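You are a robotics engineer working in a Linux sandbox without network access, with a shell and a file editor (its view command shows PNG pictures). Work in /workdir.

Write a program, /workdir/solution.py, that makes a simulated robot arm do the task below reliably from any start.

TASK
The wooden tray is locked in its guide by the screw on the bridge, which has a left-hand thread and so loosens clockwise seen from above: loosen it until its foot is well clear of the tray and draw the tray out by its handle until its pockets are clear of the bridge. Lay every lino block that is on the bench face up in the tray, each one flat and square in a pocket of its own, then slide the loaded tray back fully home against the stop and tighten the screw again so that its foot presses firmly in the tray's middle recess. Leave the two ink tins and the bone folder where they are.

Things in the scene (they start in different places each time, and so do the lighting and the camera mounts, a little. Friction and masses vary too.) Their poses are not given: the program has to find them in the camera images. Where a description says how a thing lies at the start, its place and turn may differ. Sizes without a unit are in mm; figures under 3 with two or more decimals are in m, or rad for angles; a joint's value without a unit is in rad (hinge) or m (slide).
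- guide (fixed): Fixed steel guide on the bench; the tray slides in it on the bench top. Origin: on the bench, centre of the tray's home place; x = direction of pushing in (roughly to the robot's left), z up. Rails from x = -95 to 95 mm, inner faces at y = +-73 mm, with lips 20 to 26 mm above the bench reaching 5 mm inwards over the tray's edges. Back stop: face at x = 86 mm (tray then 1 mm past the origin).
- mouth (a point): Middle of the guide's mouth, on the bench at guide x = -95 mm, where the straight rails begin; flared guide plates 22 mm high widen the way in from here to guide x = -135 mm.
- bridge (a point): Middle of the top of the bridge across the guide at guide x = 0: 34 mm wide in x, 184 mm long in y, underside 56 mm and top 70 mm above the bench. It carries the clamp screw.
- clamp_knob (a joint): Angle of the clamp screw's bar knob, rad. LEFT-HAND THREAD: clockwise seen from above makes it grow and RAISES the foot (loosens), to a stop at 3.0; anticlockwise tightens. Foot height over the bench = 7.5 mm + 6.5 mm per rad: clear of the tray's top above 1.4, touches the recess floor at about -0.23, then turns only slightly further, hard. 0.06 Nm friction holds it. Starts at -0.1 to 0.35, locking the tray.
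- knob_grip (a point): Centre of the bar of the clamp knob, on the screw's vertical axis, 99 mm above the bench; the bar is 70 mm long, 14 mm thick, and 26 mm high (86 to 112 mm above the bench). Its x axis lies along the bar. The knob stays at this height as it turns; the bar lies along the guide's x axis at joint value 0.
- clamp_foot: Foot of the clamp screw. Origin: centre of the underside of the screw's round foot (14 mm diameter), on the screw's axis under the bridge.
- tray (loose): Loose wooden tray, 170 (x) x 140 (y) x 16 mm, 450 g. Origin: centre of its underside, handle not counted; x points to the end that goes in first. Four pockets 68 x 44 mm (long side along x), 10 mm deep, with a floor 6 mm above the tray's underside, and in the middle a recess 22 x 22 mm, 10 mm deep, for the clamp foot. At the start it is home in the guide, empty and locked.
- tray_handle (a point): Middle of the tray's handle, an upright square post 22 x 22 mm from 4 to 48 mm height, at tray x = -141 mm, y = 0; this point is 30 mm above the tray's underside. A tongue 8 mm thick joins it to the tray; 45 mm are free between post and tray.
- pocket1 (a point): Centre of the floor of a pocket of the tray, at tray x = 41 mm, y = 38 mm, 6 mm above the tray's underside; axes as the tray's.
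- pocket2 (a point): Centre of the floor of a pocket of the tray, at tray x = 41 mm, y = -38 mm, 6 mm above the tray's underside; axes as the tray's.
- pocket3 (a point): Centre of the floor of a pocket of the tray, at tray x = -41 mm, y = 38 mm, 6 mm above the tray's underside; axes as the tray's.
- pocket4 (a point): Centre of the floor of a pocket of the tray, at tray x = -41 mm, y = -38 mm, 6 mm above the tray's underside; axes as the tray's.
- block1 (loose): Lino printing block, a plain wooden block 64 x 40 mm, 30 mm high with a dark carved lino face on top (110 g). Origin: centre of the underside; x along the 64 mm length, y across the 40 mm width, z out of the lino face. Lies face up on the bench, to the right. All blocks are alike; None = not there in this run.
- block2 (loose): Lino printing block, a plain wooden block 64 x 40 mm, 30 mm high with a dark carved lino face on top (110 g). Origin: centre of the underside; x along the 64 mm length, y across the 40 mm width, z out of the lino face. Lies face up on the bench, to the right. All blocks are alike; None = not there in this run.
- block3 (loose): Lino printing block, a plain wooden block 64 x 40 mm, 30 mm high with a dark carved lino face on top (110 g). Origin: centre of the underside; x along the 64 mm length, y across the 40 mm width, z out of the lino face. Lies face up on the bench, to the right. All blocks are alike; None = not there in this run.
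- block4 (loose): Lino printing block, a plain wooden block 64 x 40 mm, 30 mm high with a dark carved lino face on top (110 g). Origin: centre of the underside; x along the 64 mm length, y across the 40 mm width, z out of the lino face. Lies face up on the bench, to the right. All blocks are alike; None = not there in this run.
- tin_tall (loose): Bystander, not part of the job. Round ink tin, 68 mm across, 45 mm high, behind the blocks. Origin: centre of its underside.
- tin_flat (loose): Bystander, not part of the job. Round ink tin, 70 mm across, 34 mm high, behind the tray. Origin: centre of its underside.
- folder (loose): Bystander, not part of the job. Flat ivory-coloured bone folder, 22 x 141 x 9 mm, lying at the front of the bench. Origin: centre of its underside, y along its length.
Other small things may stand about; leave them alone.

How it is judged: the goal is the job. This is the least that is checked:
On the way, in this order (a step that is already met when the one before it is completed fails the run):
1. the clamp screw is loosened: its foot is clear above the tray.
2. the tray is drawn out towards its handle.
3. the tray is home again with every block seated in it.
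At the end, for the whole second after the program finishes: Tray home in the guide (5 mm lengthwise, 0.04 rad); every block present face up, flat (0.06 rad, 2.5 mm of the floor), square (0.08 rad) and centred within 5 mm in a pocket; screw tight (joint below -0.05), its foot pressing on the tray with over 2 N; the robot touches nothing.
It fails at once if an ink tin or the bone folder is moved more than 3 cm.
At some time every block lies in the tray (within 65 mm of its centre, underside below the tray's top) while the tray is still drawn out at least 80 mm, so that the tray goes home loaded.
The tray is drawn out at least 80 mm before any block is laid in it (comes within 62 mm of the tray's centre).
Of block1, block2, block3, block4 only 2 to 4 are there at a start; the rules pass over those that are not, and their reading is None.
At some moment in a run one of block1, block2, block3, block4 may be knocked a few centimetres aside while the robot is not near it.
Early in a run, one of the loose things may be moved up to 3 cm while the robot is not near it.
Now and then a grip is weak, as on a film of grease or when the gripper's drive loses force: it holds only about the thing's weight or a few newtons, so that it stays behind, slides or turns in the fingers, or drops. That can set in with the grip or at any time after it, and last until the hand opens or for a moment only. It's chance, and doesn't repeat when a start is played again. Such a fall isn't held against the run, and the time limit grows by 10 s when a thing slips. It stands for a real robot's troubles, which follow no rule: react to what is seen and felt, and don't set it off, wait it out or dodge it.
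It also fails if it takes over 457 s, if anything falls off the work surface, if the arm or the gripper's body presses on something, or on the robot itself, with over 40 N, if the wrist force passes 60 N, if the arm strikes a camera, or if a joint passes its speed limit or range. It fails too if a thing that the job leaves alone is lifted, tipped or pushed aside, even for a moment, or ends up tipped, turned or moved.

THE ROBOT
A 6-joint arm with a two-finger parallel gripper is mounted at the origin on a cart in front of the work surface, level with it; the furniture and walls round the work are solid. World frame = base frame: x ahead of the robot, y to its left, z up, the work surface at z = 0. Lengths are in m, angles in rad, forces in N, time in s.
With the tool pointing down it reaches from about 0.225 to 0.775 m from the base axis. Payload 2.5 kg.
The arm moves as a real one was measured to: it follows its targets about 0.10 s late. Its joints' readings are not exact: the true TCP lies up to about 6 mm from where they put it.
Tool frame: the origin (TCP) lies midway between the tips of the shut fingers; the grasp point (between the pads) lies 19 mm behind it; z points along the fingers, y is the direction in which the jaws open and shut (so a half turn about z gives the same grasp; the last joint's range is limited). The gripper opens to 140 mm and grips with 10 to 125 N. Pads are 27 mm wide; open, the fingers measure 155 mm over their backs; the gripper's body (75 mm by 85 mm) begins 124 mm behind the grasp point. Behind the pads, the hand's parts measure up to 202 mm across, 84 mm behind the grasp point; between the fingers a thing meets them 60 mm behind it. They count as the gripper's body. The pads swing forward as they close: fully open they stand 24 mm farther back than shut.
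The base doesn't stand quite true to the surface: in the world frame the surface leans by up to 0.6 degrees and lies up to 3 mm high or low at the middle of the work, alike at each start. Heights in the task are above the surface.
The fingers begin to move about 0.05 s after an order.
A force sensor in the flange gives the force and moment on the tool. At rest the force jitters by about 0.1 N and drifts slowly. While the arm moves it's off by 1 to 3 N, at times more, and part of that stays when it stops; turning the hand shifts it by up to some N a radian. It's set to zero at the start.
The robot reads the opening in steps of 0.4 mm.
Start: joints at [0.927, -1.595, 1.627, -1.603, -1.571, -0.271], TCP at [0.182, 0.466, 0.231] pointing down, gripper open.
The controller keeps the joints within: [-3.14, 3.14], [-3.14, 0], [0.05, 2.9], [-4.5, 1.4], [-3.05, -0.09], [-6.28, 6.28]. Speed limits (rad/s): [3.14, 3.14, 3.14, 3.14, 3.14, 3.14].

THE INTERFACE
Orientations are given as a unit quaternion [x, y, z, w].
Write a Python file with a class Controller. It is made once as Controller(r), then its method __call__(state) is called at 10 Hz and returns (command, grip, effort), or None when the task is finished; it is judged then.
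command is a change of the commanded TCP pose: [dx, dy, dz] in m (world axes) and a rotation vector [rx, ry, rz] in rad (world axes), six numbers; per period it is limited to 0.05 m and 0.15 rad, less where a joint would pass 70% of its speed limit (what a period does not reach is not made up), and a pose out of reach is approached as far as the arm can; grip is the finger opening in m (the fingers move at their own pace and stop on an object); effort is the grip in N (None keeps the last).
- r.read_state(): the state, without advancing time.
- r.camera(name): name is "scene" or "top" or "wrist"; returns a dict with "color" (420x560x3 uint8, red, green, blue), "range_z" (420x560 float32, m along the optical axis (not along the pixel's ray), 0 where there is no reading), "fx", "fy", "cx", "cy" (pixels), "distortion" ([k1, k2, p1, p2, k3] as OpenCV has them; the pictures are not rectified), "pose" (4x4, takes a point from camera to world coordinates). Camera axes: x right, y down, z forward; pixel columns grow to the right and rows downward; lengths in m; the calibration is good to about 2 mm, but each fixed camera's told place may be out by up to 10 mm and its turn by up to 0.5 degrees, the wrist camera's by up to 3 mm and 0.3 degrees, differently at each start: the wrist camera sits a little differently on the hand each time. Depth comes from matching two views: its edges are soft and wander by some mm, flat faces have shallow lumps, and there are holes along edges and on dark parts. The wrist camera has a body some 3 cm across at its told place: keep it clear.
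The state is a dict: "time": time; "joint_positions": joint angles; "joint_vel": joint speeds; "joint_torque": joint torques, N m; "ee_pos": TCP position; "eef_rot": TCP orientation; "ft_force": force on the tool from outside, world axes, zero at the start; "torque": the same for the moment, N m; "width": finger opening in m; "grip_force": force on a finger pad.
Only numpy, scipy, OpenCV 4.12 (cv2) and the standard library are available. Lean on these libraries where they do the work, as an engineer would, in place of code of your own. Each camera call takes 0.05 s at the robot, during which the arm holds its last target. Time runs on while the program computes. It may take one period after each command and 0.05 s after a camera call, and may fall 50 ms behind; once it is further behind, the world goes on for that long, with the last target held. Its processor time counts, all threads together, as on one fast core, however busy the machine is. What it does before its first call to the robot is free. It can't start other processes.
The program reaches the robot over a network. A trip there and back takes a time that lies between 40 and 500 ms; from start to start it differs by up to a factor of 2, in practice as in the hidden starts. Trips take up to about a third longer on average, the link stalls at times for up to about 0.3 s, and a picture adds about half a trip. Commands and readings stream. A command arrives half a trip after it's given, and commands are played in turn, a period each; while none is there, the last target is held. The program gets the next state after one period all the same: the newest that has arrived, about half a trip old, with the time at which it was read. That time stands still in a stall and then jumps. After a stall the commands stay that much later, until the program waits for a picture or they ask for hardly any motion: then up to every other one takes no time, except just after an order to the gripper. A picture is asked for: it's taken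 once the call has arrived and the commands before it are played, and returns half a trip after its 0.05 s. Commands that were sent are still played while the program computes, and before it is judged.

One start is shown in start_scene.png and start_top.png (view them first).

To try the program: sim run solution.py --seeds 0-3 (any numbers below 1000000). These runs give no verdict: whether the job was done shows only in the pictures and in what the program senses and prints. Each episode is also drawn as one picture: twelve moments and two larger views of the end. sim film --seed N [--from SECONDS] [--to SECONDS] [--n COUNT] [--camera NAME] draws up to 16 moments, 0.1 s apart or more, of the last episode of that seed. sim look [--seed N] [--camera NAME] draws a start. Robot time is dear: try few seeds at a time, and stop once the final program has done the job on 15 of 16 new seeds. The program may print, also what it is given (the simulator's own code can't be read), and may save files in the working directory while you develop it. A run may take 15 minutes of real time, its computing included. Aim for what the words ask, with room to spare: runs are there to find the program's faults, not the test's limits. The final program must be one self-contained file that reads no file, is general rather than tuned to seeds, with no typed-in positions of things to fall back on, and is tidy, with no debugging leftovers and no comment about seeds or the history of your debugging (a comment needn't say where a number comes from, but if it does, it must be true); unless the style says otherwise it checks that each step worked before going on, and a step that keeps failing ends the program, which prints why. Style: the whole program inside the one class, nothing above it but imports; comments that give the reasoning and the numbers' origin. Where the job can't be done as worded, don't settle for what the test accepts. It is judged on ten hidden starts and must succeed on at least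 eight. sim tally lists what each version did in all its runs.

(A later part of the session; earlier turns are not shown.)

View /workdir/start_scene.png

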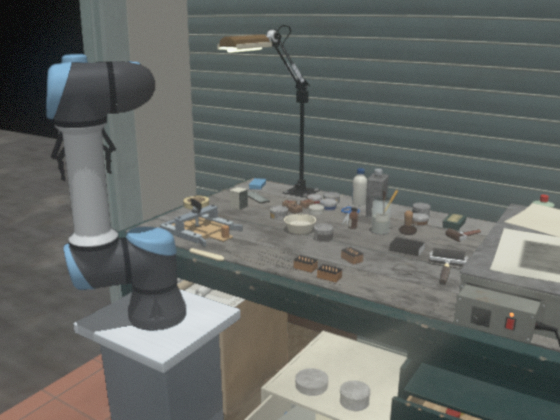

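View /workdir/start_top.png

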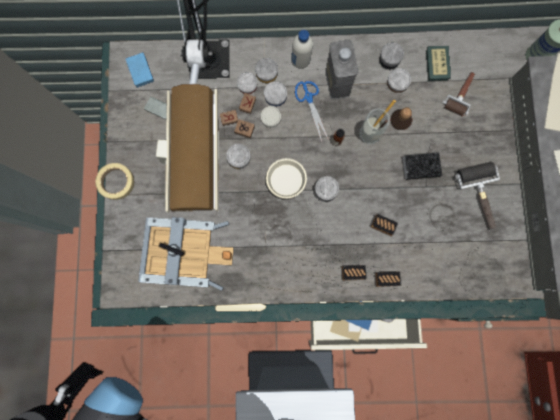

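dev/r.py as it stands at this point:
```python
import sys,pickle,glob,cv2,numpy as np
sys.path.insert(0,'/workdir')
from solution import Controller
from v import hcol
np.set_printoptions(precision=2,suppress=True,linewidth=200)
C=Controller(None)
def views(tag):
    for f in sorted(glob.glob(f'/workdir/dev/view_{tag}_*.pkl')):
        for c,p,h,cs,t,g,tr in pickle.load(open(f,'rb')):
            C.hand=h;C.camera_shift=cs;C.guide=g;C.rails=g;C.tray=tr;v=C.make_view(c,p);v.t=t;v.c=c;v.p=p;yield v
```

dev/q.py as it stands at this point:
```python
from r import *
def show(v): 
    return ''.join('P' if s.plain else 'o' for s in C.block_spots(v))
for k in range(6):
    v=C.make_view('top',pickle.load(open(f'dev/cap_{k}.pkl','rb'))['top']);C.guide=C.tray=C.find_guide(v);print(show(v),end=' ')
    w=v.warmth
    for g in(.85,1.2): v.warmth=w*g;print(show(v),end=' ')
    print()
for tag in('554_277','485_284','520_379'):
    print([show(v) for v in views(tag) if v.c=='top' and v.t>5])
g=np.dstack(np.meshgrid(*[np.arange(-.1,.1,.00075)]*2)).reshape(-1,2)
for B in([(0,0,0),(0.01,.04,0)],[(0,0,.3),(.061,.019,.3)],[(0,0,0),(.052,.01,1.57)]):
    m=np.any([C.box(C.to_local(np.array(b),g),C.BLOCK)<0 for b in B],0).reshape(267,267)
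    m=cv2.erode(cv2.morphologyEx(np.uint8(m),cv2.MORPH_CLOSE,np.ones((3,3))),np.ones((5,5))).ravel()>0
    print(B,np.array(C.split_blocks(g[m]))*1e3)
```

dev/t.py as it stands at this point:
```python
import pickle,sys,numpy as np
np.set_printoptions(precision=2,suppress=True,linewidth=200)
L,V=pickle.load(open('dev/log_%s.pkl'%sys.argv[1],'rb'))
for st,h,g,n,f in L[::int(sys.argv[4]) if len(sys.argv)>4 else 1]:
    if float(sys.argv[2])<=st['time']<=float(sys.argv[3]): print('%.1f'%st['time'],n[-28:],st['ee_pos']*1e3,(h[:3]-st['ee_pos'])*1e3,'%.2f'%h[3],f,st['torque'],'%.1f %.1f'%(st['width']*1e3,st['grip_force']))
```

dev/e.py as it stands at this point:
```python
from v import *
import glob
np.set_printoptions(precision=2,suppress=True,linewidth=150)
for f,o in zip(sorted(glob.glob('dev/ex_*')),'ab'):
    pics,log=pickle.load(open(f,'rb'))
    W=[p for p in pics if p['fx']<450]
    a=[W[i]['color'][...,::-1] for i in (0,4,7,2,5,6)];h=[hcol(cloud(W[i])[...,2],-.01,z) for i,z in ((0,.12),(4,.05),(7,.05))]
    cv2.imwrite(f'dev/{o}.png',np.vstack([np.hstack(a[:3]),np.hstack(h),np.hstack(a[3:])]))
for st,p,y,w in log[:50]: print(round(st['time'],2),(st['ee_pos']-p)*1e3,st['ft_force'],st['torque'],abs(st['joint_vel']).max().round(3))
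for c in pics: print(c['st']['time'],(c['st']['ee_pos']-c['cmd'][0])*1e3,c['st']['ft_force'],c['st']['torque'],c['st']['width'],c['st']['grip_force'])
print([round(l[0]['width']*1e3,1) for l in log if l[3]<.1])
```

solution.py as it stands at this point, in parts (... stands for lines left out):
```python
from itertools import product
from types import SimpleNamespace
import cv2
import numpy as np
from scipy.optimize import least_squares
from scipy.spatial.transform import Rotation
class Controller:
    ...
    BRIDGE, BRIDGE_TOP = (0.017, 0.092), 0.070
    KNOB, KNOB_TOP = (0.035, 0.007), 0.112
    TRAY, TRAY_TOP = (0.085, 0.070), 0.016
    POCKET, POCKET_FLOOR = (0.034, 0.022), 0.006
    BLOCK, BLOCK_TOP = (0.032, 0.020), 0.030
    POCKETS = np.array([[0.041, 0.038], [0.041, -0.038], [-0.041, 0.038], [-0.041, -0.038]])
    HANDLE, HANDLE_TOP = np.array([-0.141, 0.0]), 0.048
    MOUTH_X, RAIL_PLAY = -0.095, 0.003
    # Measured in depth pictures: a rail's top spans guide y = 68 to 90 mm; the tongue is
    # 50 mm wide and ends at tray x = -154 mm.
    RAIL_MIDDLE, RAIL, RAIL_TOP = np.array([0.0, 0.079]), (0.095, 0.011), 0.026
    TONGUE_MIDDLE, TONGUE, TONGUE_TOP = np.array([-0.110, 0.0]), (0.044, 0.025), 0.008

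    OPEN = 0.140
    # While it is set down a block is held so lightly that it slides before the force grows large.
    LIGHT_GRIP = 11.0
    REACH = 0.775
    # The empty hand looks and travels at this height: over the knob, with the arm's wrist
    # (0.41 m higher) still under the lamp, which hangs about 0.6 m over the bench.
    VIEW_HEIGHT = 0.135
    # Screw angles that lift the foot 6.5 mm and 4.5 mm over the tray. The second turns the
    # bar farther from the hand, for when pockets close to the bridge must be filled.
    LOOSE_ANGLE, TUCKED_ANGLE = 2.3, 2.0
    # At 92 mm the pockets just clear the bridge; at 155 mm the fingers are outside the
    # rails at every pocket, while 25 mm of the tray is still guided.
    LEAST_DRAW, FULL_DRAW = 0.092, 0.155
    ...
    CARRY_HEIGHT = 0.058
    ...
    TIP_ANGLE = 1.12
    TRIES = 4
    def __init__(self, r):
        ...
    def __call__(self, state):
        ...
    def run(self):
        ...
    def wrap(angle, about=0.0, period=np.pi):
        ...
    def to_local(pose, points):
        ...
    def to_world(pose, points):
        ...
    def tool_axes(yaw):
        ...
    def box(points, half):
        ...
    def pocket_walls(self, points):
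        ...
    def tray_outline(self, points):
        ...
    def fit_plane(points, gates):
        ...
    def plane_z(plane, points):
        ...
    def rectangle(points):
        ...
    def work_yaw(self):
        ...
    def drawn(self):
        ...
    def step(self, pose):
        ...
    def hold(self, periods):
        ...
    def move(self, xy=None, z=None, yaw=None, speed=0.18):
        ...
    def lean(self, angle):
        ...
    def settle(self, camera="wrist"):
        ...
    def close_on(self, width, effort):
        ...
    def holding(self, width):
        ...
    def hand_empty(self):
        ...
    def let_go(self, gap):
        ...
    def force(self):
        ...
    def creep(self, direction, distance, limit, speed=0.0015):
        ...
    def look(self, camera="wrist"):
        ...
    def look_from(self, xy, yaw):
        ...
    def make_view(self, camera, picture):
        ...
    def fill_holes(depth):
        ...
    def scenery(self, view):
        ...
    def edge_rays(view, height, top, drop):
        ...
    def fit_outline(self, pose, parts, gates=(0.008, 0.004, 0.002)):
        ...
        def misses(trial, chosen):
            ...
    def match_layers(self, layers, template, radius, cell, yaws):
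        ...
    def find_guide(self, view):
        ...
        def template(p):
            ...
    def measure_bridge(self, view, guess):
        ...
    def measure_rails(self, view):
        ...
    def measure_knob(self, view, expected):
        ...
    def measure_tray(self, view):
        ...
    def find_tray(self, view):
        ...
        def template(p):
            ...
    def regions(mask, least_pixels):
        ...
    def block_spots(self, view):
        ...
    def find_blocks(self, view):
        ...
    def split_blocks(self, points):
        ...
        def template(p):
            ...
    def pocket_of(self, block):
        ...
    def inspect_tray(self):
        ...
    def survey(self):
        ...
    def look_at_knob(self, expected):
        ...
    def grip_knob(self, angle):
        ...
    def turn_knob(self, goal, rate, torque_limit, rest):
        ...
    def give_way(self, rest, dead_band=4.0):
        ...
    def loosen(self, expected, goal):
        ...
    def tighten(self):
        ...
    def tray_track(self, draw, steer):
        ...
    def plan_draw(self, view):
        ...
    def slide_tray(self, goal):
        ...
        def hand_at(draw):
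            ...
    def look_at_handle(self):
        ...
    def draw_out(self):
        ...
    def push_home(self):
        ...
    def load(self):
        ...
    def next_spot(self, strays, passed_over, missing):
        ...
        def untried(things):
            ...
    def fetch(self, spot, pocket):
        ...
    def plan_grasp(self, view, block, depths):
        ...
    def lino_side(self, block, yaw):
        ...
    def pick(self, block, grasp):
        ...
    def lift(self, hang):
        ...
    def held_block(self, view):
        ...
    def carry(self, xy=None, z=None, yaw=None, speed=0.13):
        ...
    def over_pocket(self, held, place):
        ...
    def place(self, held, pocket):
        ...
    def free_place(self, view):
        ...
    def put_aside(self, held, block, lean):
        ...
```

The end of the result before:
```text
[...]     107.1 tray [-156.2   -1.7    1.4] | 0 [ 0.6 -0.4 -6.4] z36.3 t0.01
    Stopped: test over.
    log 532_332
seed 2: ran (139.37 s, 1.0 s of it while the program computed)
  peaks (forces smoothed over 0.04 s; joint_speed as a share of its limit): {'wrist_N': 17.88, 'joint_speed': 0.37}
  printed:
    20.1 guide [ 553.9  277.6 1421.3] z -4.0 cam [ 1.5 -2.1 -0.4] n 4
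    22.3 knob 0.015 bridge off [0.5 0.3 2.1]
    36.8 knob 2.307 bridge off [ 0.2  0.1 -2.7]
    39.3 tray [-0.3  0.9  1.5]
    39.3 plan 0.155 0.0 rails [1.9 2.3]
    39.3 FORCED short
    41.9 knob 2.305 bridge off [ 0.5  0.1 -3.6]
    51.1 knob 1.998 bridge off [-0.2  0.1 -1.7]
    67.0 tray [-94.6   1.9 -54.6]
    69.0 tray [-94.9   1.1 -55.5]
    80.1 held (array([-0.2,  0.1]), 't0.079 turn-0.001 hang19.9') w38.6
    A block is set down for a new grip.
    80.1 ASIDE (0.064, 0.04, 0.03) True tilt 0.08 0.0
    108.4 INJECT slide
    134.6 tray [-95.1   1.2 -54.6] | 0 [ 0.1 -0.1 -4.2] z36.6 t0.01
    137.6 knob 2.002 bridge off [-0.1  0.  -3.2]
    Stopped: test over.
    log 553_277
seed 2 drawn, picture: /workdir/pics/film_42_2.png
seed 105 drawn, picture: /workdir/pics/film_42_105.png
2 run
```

```bash
cd /workdir; cat > dev/q.py <<'E'
from r import *
rows=[]
for v in views('553_277'):
    if v.c=='wrist' and .06<C.hand[2]<.1:
        for b in C.find_blocks(v):
            if b.top>C.hand[2]:
                print(v.t,C.to_local(np.r_[0,0,C.hand[3]],b.slope));rows.append(np.vstack([v.p['color'][150:360,180:380,::-1],hcol(v.points[150:360,180:380,2]-b.top,-.005,.005)]))
cv2.imwrite('dev/a.png',cv2.resize(np.hstack(rows),None,fx=2,fy=2))
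E
python3 dev/q.py; python3 dev/t.py 553_277 76 80 2
```

View /workdir/dev/a.png

```text
80.0833 [-0.02  0.08]
84.8 [-0.02  0.07]
100.475 [-0.01 -0.  ]
76.0 /pick/close_on/close_on/hold [ 363.81 -132.62   12.8 ] [ 0.04 -0.04 -0.19] -1.72 [-1.42  0.5   0.35] [ 0.01 -0.02 -0.  ] 59.3 0.0
76.2 /pick/close_on/close_on/hold [ 363.84 -132.65   12.61] [ 0.01 -0.01  0.  ] -1.72 [-1.44  0.67  0.86] [ 0.03 -0.03  0.01] 53.3 0.0
76.5 /pick/close_on/close_on/hold [ 363.86 -132.66   12.62] [-0.01  0.   -0.01] -1.72 [-1.72  0.8   0.66] [ 0.02 -0.03 -0.01] 46.9 0.0
76.6 lose_on/close_on/settle/hold [ 363.85 -132.65   12.61] [-0.   -0.01 -0.  ] -1.72 [-1.71  0.6   0.66] [ 0.01 -0.04 -0.  ] 43.8 0.0
76.9 lose_on/close_on/settle/hold [ 363.99 -132.8    12.84] [-0.13  0.14 -0.23] -1.72 [-3.5   1.78  6.48] [0.37 0.52 0.01] 38.6 29.6
77.8 h/fetch/fetch/pick/lift/move [ 363.98 -132.78   12.84] [-0.13  0.12  1.08] -1.72 [-3.25  2.08  6.58] [0.36 0.52 0.  ] 38.6 29.6
78.0 h/fetch/fetch/pick/lift/move [ 363.99 -132.79   12.84] [-0.13  0.13 10.92] -1.72 [-3.51  1.98  6.57] [0.35 0.5  0.01] 38.6 29.6
78.2 h/fetch/fetch/pick/lift/move [ 363.99 -132.79   12.85] [-0.14  0.13 27.47] -1.72 [-3.31  1.94  6.73] [ 0.36  0.51 -0.  ] 38.6 29.6
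78.3 h/fetch/fetch/pick/lift/move [ 363.74 -132.55   13.79] [ 0.12 -0.11 44.55] -1.72 [-1.87  0.98 -1.55] [ 0.03 -0.02 -0.01] 38.6 29.4
78.5 h/fetch/fetch/pick/lift/move [ 363.87 -132.65   17.09] [-0.02 -0.   55.01] -1.72 [-0.93  0.74 -1.09] [ 0.   -0.07 -0.01] 38.6 29.4
78.8 h/fetch/fetch/pick/lift/move [ 363.77 -132.6    33.95] [ 0.08 -0.06 43.28] -1.72 [-1.45  1.16 -1.94] [ 0.   -0.04  0.01] 38.6 29.4
79.0 /fetch/pick/look/settle/hold [ 363.85 -132.65   53.33] [ 0.   -0.01 23.9 ] -1.72 [-1.79  0.96 -0.41] [ 0.01 -0.04  0.01] 38.6 29.4
79.2 /fetch/pick/look/settle/hold [ 363.88 -132.66   68.05] [-0.02  0.01  9.18] -1.72 [-1.24  0.6  -1.84] [ 0.01 -0.04 -0.  ] 38.6 29.4
```

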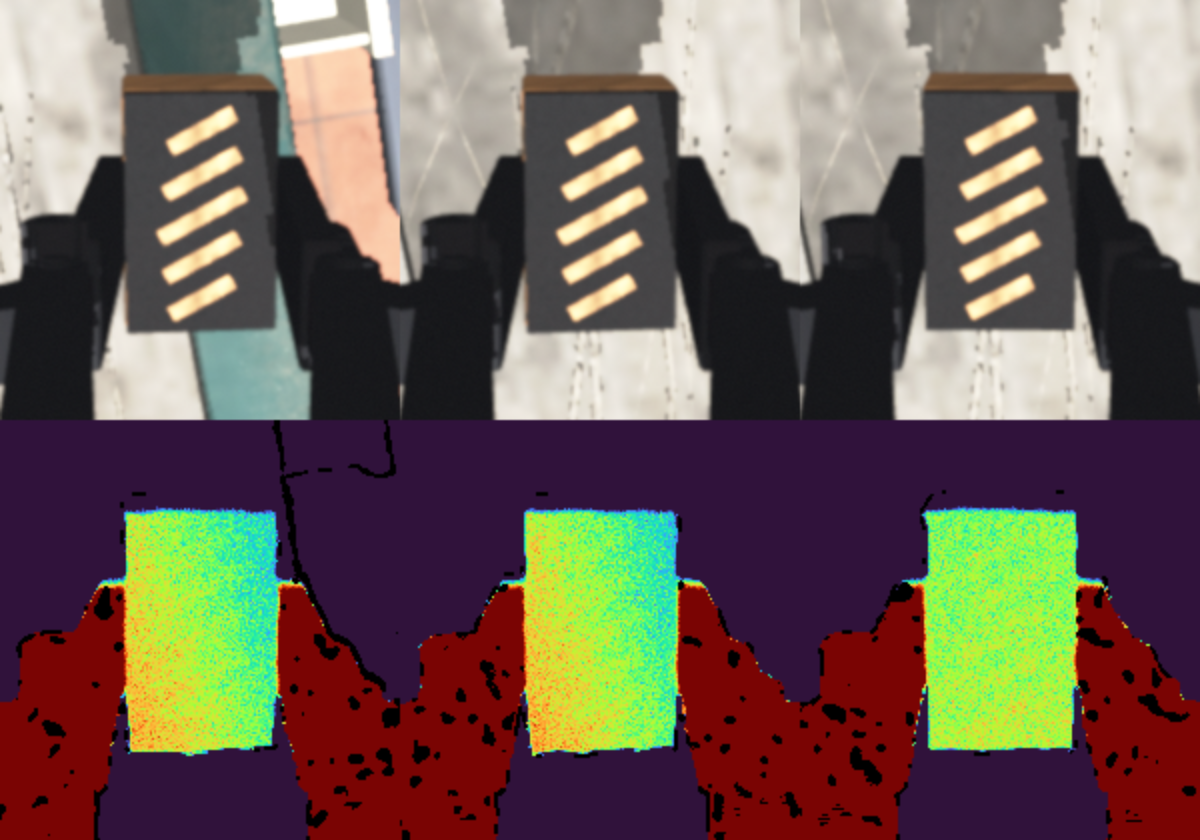

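```bash
cd /workdir; python3 - <<'E'
s=open('solution.py').read()
a='''    # While it is set down a block is held so lightly that it slides before the force grows large.
    LIGHT_GRIP = 11.0
    REACH = 0.775
'''
assert a in s
s=s.replace(a,'''    REACH = 0.775
    # Near the gripper's least force, so that a block that is being set down gives way sooner.
    LIGHT_GRIP = 11.0
''')
open('solution.py','w').write(s)
E
sed -n '/# -* blocks/,$p' solution.py; grep -n -i "seed\|debug" solution.py; time sim run solution.py --seeds 200-207
```

```text
    # ------------------------------------------------------------------ blocks

    def load(self):
        """Each round starts from fresh pictures, so knocked and dropped blocks are found again."""
        passed_over = []  # places where no block could be gripped
        searches = 0
        for _ in range(4 * self.TRIES):
            filled, strays = yield from self.inspect_tray()
            if len(filled) == len(self.POCKETS):
                return filled
            self.block_count = max(self.block_count, len(filled) + sum(block.face_up for block in strays), 2)
            missing = len(filled) < self.block_count
            spot = yield from self.next_spot(strays, passed_over, missing)
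            if spot is None:
                if not missing:
                    return filled
                searches += 1
                if searches == self.TRIES:
                    break
                passed_over.clear()
                continue
            # Pockets near the bridge are used only if needed, and then first, so that the
            # way to them leads over empty pockets.
            order = [0, 1][:max(0, self.block_count - 2)] + [2, 3, 0, 1]
            pocket = self.POCKETS[next(i for i in order if i not in filled)]
            if not (yield from self.fetch(spot, pocket)):
                passed_over.append(spot)
        raise RuntimeError(f"only {len(filled)} of {self.block_count} blocks could be seated")

    def next_spot(self, strays, passed_over, missing):
        """Where to go for a block: about the tray first, then where the top camera sees one."""
        def untried(things):
            return [thing for thing in things
                    if all(np.linalg.norm(thing.pose[:2] - spot[:2]) > 0.02 for spot in passed_over)]

        for place in (self.hand, self.guide):  # at the guide the arm hides least of the bench
            yield from self.move(place)
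            self.overview = yield from self.look("top")
            if untried(strays):
                return max(untried(strays), key=lambda block: block.top).pose
            spots = untried(self.block_spots(self.overview))
            spots.sort(key=lambda spot: (not spot.plain, np.linalg.norm(spot.pose[:2] - self.tray[:2])))
            if spots and (spots[0].plain or missing):
                return spots[0].pose
        return None

    def fetch(self, spot, pocket):
        """Tries to bring a block from the spot to the pocket; False if none can be gripped there."""
        # Between the rails the fingertips must stay over the lips, 10 mm below a seated block's top.
        in_rails = pocket[0] - self.drawn + 0.0135 > self.MOUTH_X
        for _ in range(self.TRIES):
            view = yield from self.look_from(self.to_world(np.r_[spot[:2], self.work_yaw], [-0.03, 0.0]),
                                             self.work_yaw)
            blocks = [b for b in self.find_blocks(view)
                      if self.pocket_of(b) is None and np.linalg.norm(b.pose[:2] - spot[:2]) < 0.08]
            for block in sorted(blocks, key=lambda b: np.linalg.norm(b.pose[:2] - spot[:2])):
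                shallow = in_rails and block.face_up and block.tilt < 0.1
                grasp = self.plan_grasp(view, block, (0.009,) if shallow else (0.017, 0.009))
                if grasp is not None:
                    break
            else:
                return False

            turn_over = not block.face_up and block.tilt < 0.3 and not grasp.across
            if turn_over:
                grasp.pose[2] = yield from self.lino_side(block, grasp.pose[2])
            held = yield from self.pick(block, grasp)
            if (held is not None and block.face_up and grasp.across and held.tilt < 0.05
                    and (grasp.depth < 0.010 or not in_rails)):
                held = yield from self.place(held, pocket)
                if held is None:
                    if self.hand_empty:
                        print("A block dropped on its way to the pocket.")
                    yield from self.let_go(0.008)
                    break
            if held is None:
                print("A block stayed behind when lifted.")
                yield from self.let_go(0.008)
            else:
                print("A block is set down for a new grip.")
                yield from self.put_aside(held, block, self.TIP_ANGLE if turn_over else 0.0)
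            spot = self.hand
        return True

    def plan_grasp(self, view, block, depths):
        """A grasp with room for the fingers: across the block to place it, over its ends to turn it."""
        points = view.points[cv2.erode(np.uint8(self.scenery(view) & (view.height > 0.005)), np.ones((3, 3))) > 0]
        middle = block.pose + np.r_[0.01 * block.slope * np.cos(block.tilt), 0.0]  # 10 mm inside the face
        half = np.array(block.size) / 2
        points = points[self.box(self.to_local(middle, points), half) > 0.003 + 0.02 * block.tilt]
        ways = [(True, 0.0), (True, 0.012), (True, -0.012), (False, 0.0)]
        for (across, shift), depth, gap in product(ways if block.face_up else ways[::-1], depths, (0.022, 0.010)):
            width = block.size[1] if across else block.size[0]
            yaw = self.wrap(block.pose[2] + (0.0 if across else np.pi / 2), self.work_yaw)
            pose = np.r_[self.to_world(middle, [shift, 0.0]), yaw]
            # Fingertips are 27 mm by 7.5 mm, with 2.5 mm added all round; higher up they thicken.
            over_tip = points[:, 2] - (block.top - depth)
            span = (width + gap) / 2 + 0.010 + 0.6 * np.maximum(over_tip - 0.018, 0.0)
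            if np.sum((over_tip > -0.003) & (self.box(self.to_local(pose, points), (0.016, span)) < 0)) < 15:
                return SimpleNamespace(pose=pose, width=width, gap=gap, depth=depth, across=across)
        return None

    def lino_side(self, block, yaw):
        """Of the two hand yaws for a tumbled block, the one with the camera on its greyer side."""
        yaws = [self.wrap(yaw + turn, 0.0, 2 * np.pi) for turn in (0.0, np.pi)]
        if block.size[2] == self.BLOCK_TOP:  # face down: either way will do
            return max(yaws)
        warmths = []
        for yaw in yaws:
            pose = np.r_[block.pose[:2], yaw]
            view = yield from self.look_from(self.to_world(pose, [0.06, 0.0]), yaw)
            local = self.to_local(pose, view.points) - [block.size[1] / 2, 0.0]
            side = ((self.box(local, (0.008, block.size[0] / 2 - 0.003)) < 0)
                    & (abs(view.points[..., 2] - block.top + 0.016) < 0.011))
            warmths.append(np.percentile(view.warmth[side], 30) if side.any() else np.inf)
        return yaws[np.argmin(warmths)]

    def pick(self, block, grasp):
        """Grips and lifts the block; returns how it is held, or None if it stayed behind."""
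        self.grip = grasp.width + grasp.gap
        yield from self.move(grasp.pose, yaw=grasp.pose[2])
        # The fingertips stand 1 mm behind the TCP when 40 mm apart, and 4 mm when 64 mm apart.
        setback = np.interp(grasp.width, (0.040, 0.064), (0.001, 0.004))
        yield from self.move(z=block.top - grasp.depth - setback, speed=0.09)
        yield from self.close_on(grasp.width, 30.0)
        if self.hand_empty:
            return None
        yield from self.lift(block.size[2] - grasp.depth + self.BLOCK[0] * np.sin(block.tilt))
        return self.held_block((yield from self.look()))

    def lift(self, hang):
        yield from self.move(z=self.plane_z(self.tray_z, self.tray) + self.CARRY_HEIGHT + hang, speed=0.08)

    def held_block(self, view):
        """The block's place in the hand and how far it hangs below the TCP; None if the hand is empty."""
        if self.hand_empty:
            return None
        hand = self.hand[[0, 1, 3]]
        for block in self.find_blocks(view):
            offset = self.to_local(hand, block.pose)
            if np.linalg.norm(offset) < 0.03 and block.top > self.hand[2]:
                return SimpleNamespace(offset=offset, tilt=block.tilt, turn=self.wrap(block.pose[2] - hand[2]),
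                                       hang=self.hand[2] - block.top + block.size[2])
        # Felt but not recognised: it must hang badly askew.
        return SimpleNamespace(offset=np.zeros(2), tilt=np.pi / 4, turn=0.0, hang=self.BLOCK_TOP)

    def carry(self, xy=None, z=None, yaw=None, speed=0.13):
        """Moves with the block and stops if it drops; returns whether it is still held."""
        for command in self.move(xy, z, yaw, speed):
            yield command
            if self.hand_empty:
                return False
        yield from self.settle()
        return not self.hand_empty

    def over_pocket(self, held, place):
        """Flat hand pose that puts the held block square over a place in the tray."""
        pose = np.r_[self.to_world(self.tray, place), self.tray[2] - np.pi - held.turn]
        return np.r_[self.to_world(pose, -held.offset), pose[2]]

    def place(self, held, pocket):
        """Lowers the held block into the pocket. Returns the block if it needs a new grip.

        There are only 2 mm to spare, so block and tray are measured in the same picture,
        with the block hovering just over the pocket. From there the hand feels its way down:
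        the block may slide in the fingers, or drop and have them shut above it.
        """
        pose = self.over_pocket(held, pocket - [0.001, 0.0])  # shy of the bridge until measured
        # The way leads round the handle post, on which a falling block would tumble.
        bend = self.HANDLE + [-0.05, 0.055 * np.sign(pocket[1])]
        if self.to_local(self.tray, self.hand)[0] < self.HANDLE[0]:
            if not (yield from self.carry(self.to_world(self.tray, bend), yaw=pose[2])):
                return None
        if not (yield from self.carry(pose, yaw=pose[2])):
            return None
        self.effort = self.LIGHT_GRIP
        for nudge in 0.0015 * np.array([[0, 0], [0, 0], [-1, 0], [1, 0], [0, 1], [0, -1]]):
            rim = self.plane_z(self.tray_z, pose) + self.TRAY_TOP
            yield from self.move(z=rim + max(self.BLOCK_TOP - 0.002, held.hang + 0.006), speed=0.06)
            view = yield from self.look()
            held = self.held_block(view)
            if held is None or held.tilt > 0.05:
                return held
            self.measure_tray(view)
            pose = self.over_pocket(held, pocket + nudge)
            yield from self.move(pose, yaw=pose[2])
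            seated_z = self.plane_z(self.tray_z, pose) + self.POCKET_FLOOR + held.hang
            contact = yield from self.creep([0, 0, -1], self.hand[2] - seated_z + 0.0005, 3.5, 0.002)
            if self.hand_empty or contact is None or contact[2] < seated_z + 0.003:
                return None
        return held

    def free_place(self, view):
        """The nearest bare patch beyond the handle with room for a block and the hand.

        What the arm hides now is taken from the top view made before the block was fetched.
        """
        height = np.where(view.height < 0.1, view.height, self.overview.height)
        bare = cv2.medianBlur(np.uint8(abs(height) < 0.005), 7)
        points = self.overview.points
        pixel = np.nanmedian(np.linalg.norm(np.diff(points[..., :2], axis=1), axis=2)[bare[:, 1:] > 0])
        room = cv2.distanceTransform(bare, cv2.DIST_L2, 3) * pixel
        handy = ((np.linalg.norm(points[..., :2], axis=2) < self.REACH - 0.1) & (self.overview.height < 0.1)
                 & (self.to_local(self.tray, points)[..., 0] < self.HANDLE[0]))
        for radius in (0.075, 0.06, 0.05):
            places = points[handy & (room > radius)]
            if len(places):
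                return places[np.linalg.norm(places[:, :2] - self.hand[:2], axis=1).argmin()]
        raise RuntimeError("there is no room to put a block down")

    def put_aside(self, held, block, lean):
        """Sets the block down on the bench for a new grip; a lean tips it onto its next face."""
        hang = held.hang + self.BLOCK[0] * np.sin(held.tilt)
        yield from self.lift(hang)
        place = self.free_place((yield from self.look("top")))
        # Leaning across the arm's plane, away from the guide, keeps the wrist clear of everything.
        yaw = np.arctan2(place[1], place[0]) + np.pi / 2
        if not ((yield from self.carry(place)) and (not lean or (yield from self.carry(yaw=yaw)))):
            yield from self.let_go(0.008)
            return
        bench = self.plane_z((yield from self.look()).bench, place)
        if lean:
            yield from self.lean(lean)
            hang = hang * np.cos(lean) + (block.size[1] / 2 - held.offset[0]) * np.sin(lean)
        self.effort = self.LIGHT_GRIP
        # Feeling starts where the fingertips would meet the block if it fell, or over the
        # bench by what the arm's error may be, which changes with a lean.
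        start = max(block.size[2] - 0.002, hang + 0.004) + 0.0135 * np.sin(lean)
        if (yield from self.carry(z=bench + start, speed=0.06)):
            yield from self.creep([0, 0, -1], start - 0.003, 3.0, 0.002)
        yield from self.let_go(0.016)
        if lean:
            yield from self.lean(-lean)
seed 200: ran (252.94 s, 1.43 s of it while the program computed)
  peaks (forces smoothed over 0.04 s; joint_speed as a share of its limit): {'wrist_N': 19.34, 'joint_speed': 0.37}
  printed:
    Done: tray drawn 155 mm, 4 blocks seated, tray back at x = 0.3 mm, screw tight at -0.25 rad.
seed 201: ran (225.4 s, 1.3 s of it while the program computed)
  peaks (forces smoothed over 0.04 s; joint_speed as a share of its limit): {'wrist_N': 15.43, 'joint_speed': 0.37}
  printed:
    A block stayed behind when lifted.
    Done: tray drawn 155 mm, 3 blocks seated, tray back at x = 0.7 mm, screw tight at -0.26 rad.
seed 202: ran (225.9 s, 1.37 s of it while the program computed)
  peaks (forces smoothed over 0.04 s; joint_speed as a share of its limit): {'wrist_N': 15.72, 'joint_speed': 0.37}
  printed:
    A block stayed behind when lifted.
    Done: tray drawn 155 mm, 3 blocks seated, tray back at x = 1.1 mm, screw tight at -0.25 rad.
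seed 203: ran (208.83 s, 1.24 s of it while the program computed)
  peaks (forces smoothed over 0.04 s; joint_speed as a share of its limit): {'wrist_N': 18.52, 'joint_speed': 0.37}
  printed:
    Done: tray drawn 155 mm, 3 blocks seated, tray back at x = 0.3 mm, screw tight at -0.24 rad.
seed 204: ran (214.47 s, 1.13 s of it while the program computed)
  peaks (forces smoothed over 0.04 s; joint_speed as a share of its limit): {'wrist_N': 19.31, 'joint_speed': 0.37}
  printed:
    A block is set down for a new grip.
    Done: tray drawn 155 mm, 2 blocks seated, tray back at x = 0.7 mm, screw tight at -0.26 rad.
seed 205: ran (228.37 s, 1.31 s of it while the program computed)
  peaks (forces smoothed over 0.04 s; joint_speed as a share of its limit): {'wrist_N': 17.48, 'joint_speed': 0.37}
  printed:
    A block stayed behind when lifted.
    Done: tray drawn 155 mm, 3 blocks seated, tray back at x = 1.3 mm, screw tight at -0.24 rad.
seed 206: ran (232.86 s, 1.23 s of it while the program computed)
  peaks (forces smoothed over 0.04 s; joint_speed as a share of its limit): {'wrist_N': 18.11, 'joint_speed': 0.37}
  printed:
    Done: tray drawn 155 mm, 3 blocks seated, tray back at x = 0.5 mm, screw tight at -0.24 rad.
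seed 207: ran (195.25 s, 1.12 s of it while the program computed)
  peaks (forces smoothed over 0.04 s; joint_speed as a share of its limit): {'wrist_N': 18.92, 'joint_speed': 0.37}
  printed:
    Done: tray drawn 155 mm, 2 blocks seated, tray back at x = 1.4 mm, screw tight at -0.25 rad.
seed 200 drawn, picture: /workdir/pics/film_50_200.png
seed 201 drawn, picture: /workdir/pics/film_50_201.png
seed 202 drawn, picture: /workdir/pics/film_50_202.png
seed 203 drawn, picture: /workdir/pics/film_50_203.png
seed 204 drawn, picture: /workdir/pics/film_50_204.png
seed 205 drawn, picture: /workdir/pics/film_50_205.png
seed 206 drawn, picture: /workdir/pics/film_50_206.png
seed 207 drawn, picture: /workdir/pics/film_50_207.png
8 run

real	6m43.336s
user	0m0.023s
sys	0m0.008s
```

```bash
cd /workdir; sim run solution.py --seeds 208-215 | grep -v drawn,; sim tally | tail -8; python3 - <<'E'
import cv2,glob,numpy as np
for o,r in(('a',range(200,208)),('b',range(208,216))):
    ims=[]
    for k in r:
        i=cv2.imread(glob.glob(f'pics/film_*_{k}.png')[0])[675:];i=np.hstack([i[30:400,130:480],i[30:400,690:1180]]);cv2.putText(i,str(k),(5,25),0,.8,(0,255,255),2);ims.append(i)
    cv2.imwrite(f'dev/{o}.png',np.vstack([np.hstack(ims[j:j+2]) for j in range(0,8,2)]))
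E
```

View /workdir/dev/a.png

View /workdir/dev/b.png

```text
seed 208: ran (286.77 s, 1.57 s of it while the program computed)
  peaks (forces smoothed over 0.04 s; joint_speed as a share of its limit): {'wrist_N': 17.26, 'joint_speed': 0.37}
  printed:
    The tray did not reach the stop.
    Done: tray drawn 155 mm, 4 blocks seated, tray back at x = 0.6 mm, screw tight at -0.25 rad.
seed 209: ran (215.44 s, 1.32 s of it while the program computed)
  peaks (forces smoothed over 0.04 s; joint_speed as a share of its limit): {'wrist_N': 19.1, 'joint_speed': 0.37}
  printed:
    Done: tray drawn 155 mm, 3 blocks seated, tray back at x = 1.0 mm, screw tight at -0.25 rad.
seed 210: ran (246.55 s, 1.47 s of it while the program computed)
  peaks (forces smoothed over 0.04 s; joint_speed as a share of its limit): {'wrist_N': 16.41, 'joint_speed': 0.37}
  printed:
    Done: tray drawn 155 mm, 4 blocks seated, tray back at x = 0.4 mm, screw tight at -0.26 rad.
seed 211: ran (265.59 s, 1.4 s of it while the program computed)
  peaks (forces smoothed over 0.04 s; joint_speed as a share of its limit): {'wrist_N': 20.21, 'joint_speed': 0.37}
  printed:
    Done: tray drawn 155 mm, 4 blocks seated, tray back at x = 0.8 mm, screw tight at -0.26 rad.
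seed 212: ran (246.7 s, 1.51 s of it while the program computed)
  peaks (forces smoothed over 0.04 s; joint_speed as a share of its limit): {'wrist_N': 15.2, 'joint_speed': 0.37}
  printed:
    Done: tray drawn 155 mm, 4 blocks seated, tray back at x = 1.0 mm, screw tight at -0.24 rad.
seed 213: ran (176.52 s, 1.16 s of it while the program computed)
  peaks (forces smoothed over 0.04 s; joint_speed as a share of its limit): {'wrist_N': 15.61, 'joint_speed': 0.37}
  printed:
    Done: tray drawn 155 mm, 2 blocks seated, tray back at x = 1.4 mm, screw tight at -0.26 rad.
seed 214: ran (186.97 s, 1.21 s of it while the program computed)
  peaks (forces smoothed over 0.04 s; joint_speed as a share of its limit): {'wrist_N': 17.49, 'joint_speed': 0.37}
  printed:
    Done: tray drawn 155 mm, 2 blocks seated, tray back at x = 0.9 mm, screw tight at -0.24 rad.
seed 215: ran (176.63 s, 1.21 s of it while the program computed)
  peaks (forces smoothed over 0.04 s; joint_speed as a share of its limit): {'wrist_N': 14.3, 'joint_speed': 0.37}
  printed:
    Done: tray drawn 155 mm, 2 blocks seated, tray back at x = 0.8 mm, screw tight at -0.25 rad.
8 run
version 7, dev/dbg.py: 4 runs, on seeds 1,3,11,15; peak wrist force 16 N, highest fall 0 mm, largest shift of a thing to be left alone 0 mm
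version 8, dev/dbg.py: 4 runs, on seeds 1,3,11,15; peak wrist force 62 N, highest fall 33 mm, largest shift of a thing to be left alone 5 mm
version 9, dev/dbg.py: 3 runs, on seeds 2,11,15; peak wrist force 22 N, highest fall 33 mm, largest shift of a thing to be left alone 2 mm
version 10, solution.py: 8 runs, on seeds 100-107; peak wrist force 48 N, highest fall 0 mm, largest shift of a thing to be left alone 0 mm
version 11, dev/dbg.py: 2 runs, on seeds 103,105; peak wrist force 17 N, highest fall 0 mm, largest shift of a thing to be left alone 0 mm
version 12, dev/dbg.py: 1 runs, on seeds 105; peak wrist force 60 N, highest fall 0 mm, largest shift of a thing to be left alone 0 mm
version 13, dev/dbg.py: 2 runs, on seeds 2,105; peak wrist force 18 N, highest fall 0 mm, largest shift of a thing to be left alone 0 mm
version 14, solution.py as it stands: 16 runs, on seeds 200-215; peak wrist force 20 N, highest fall 0 mm, largest shift of a thing to be left alone 0 mm
```

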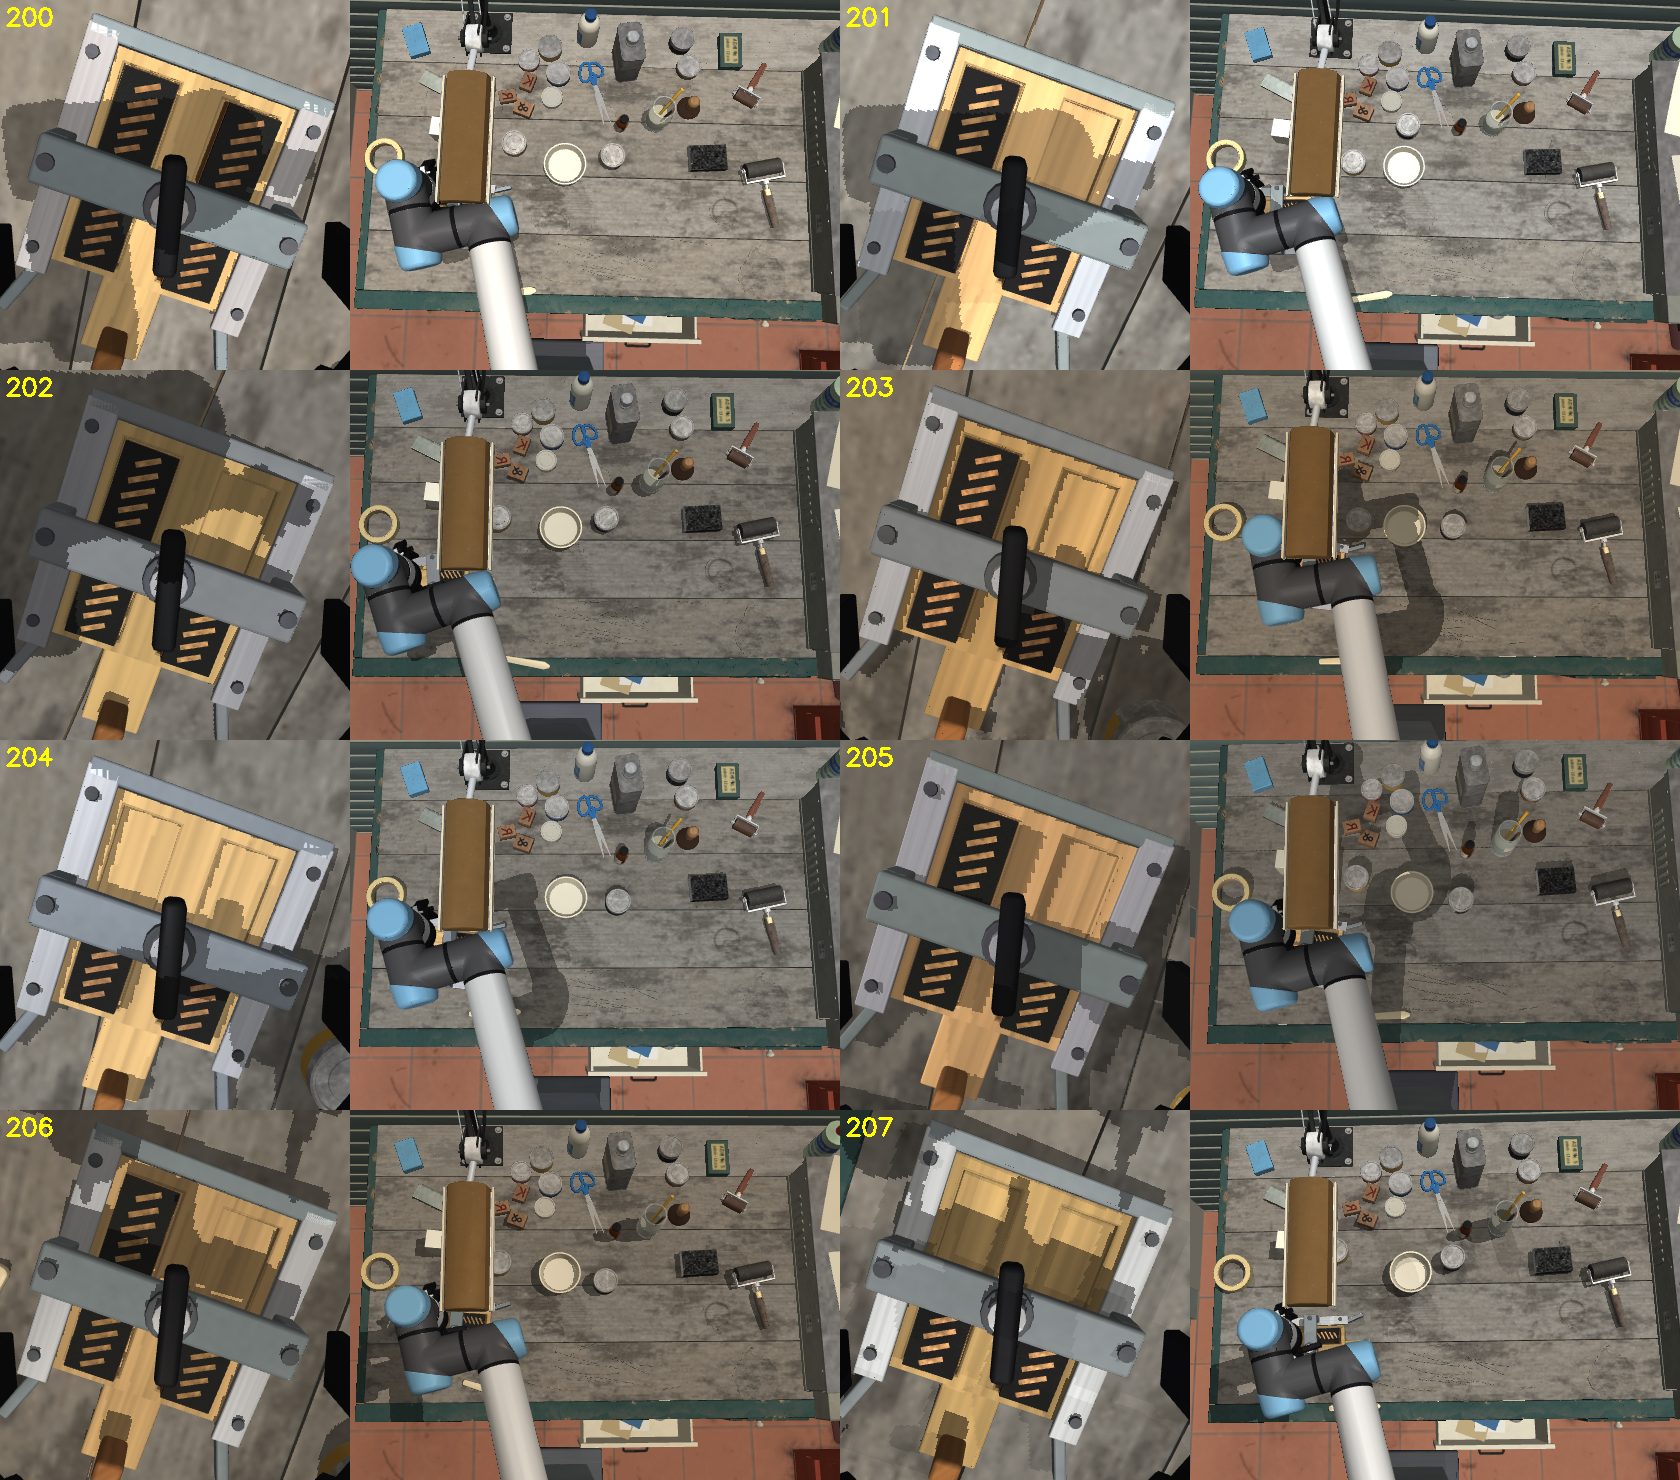

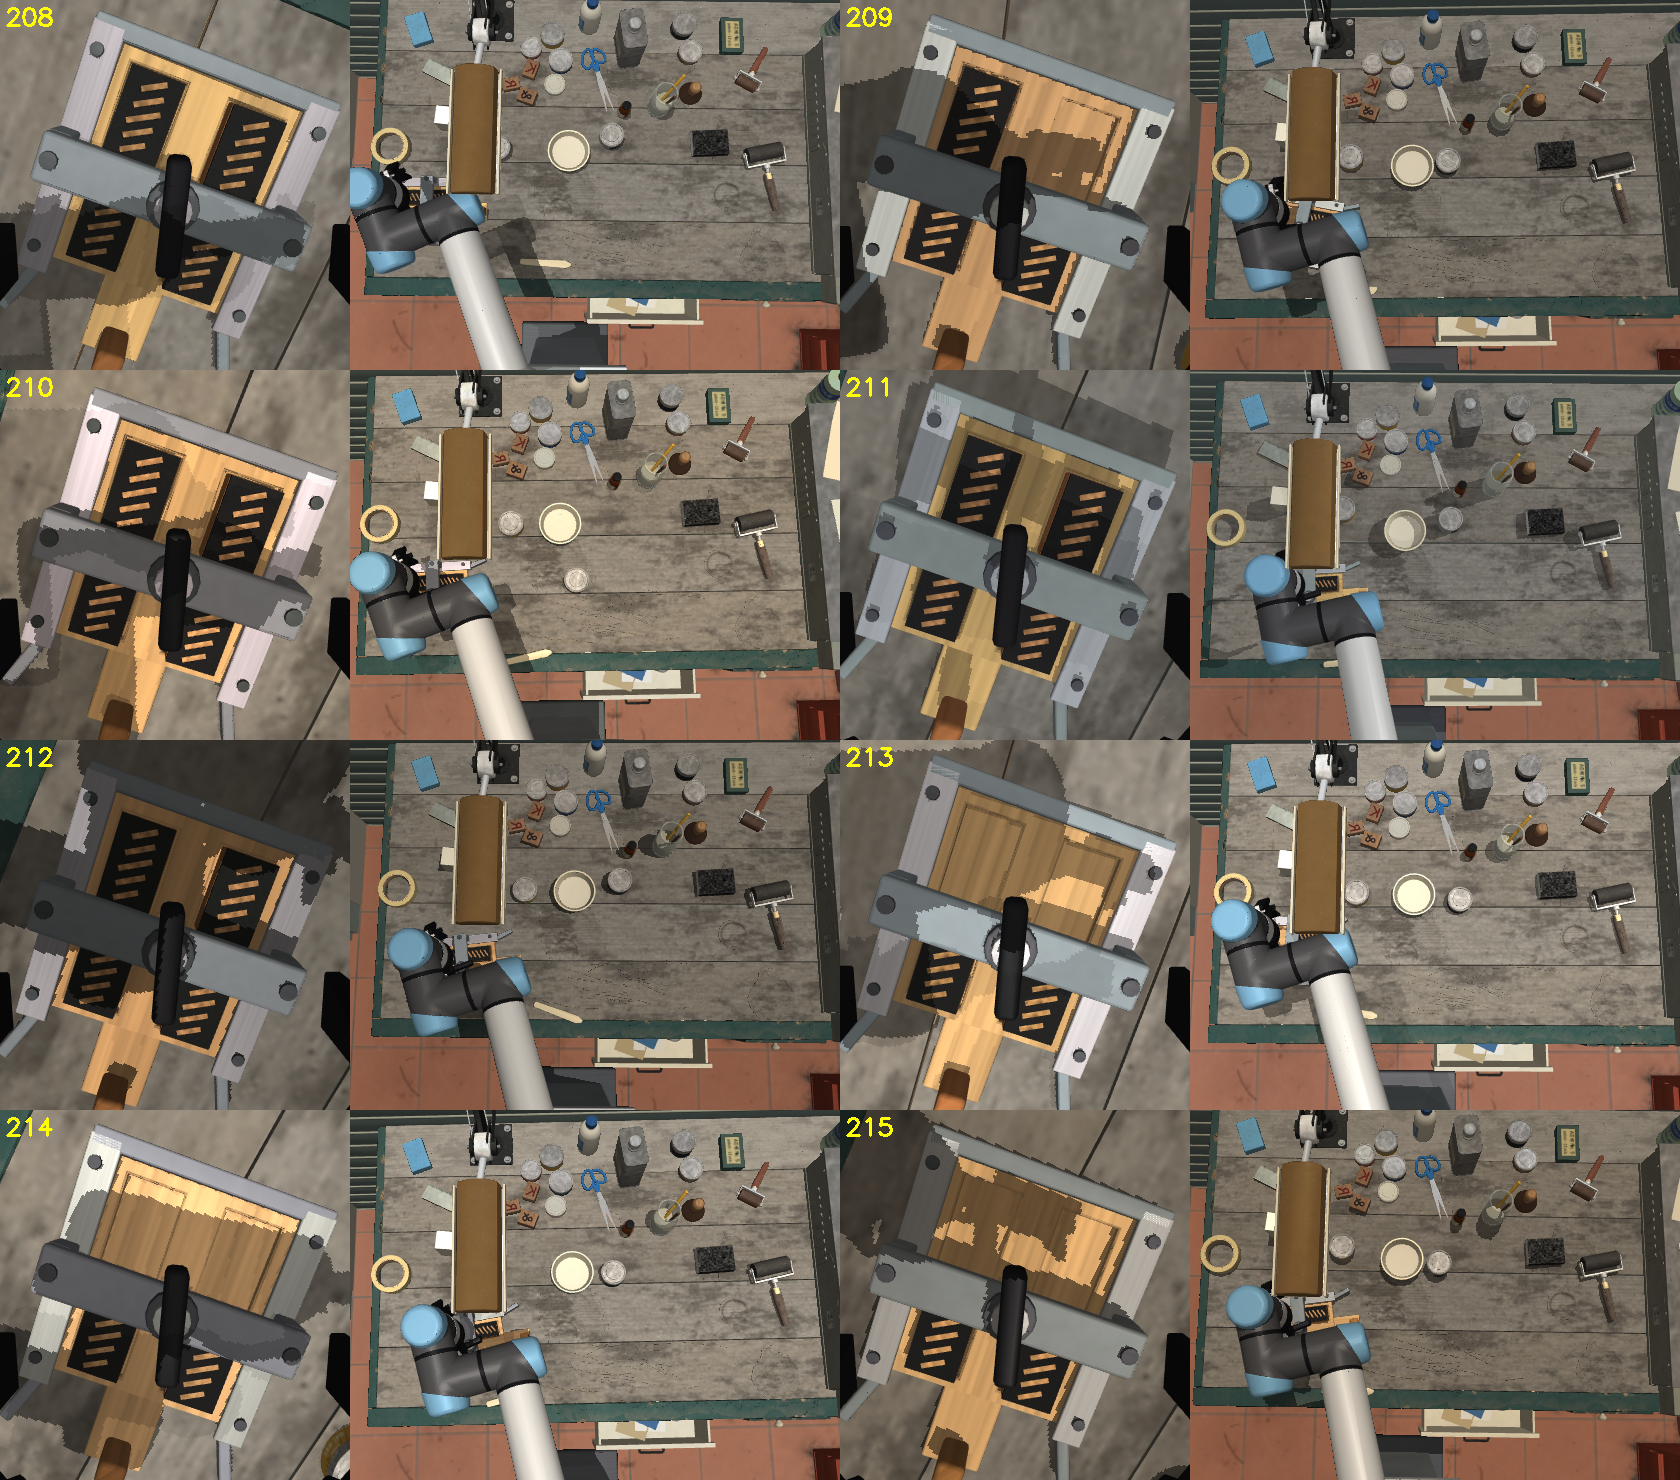

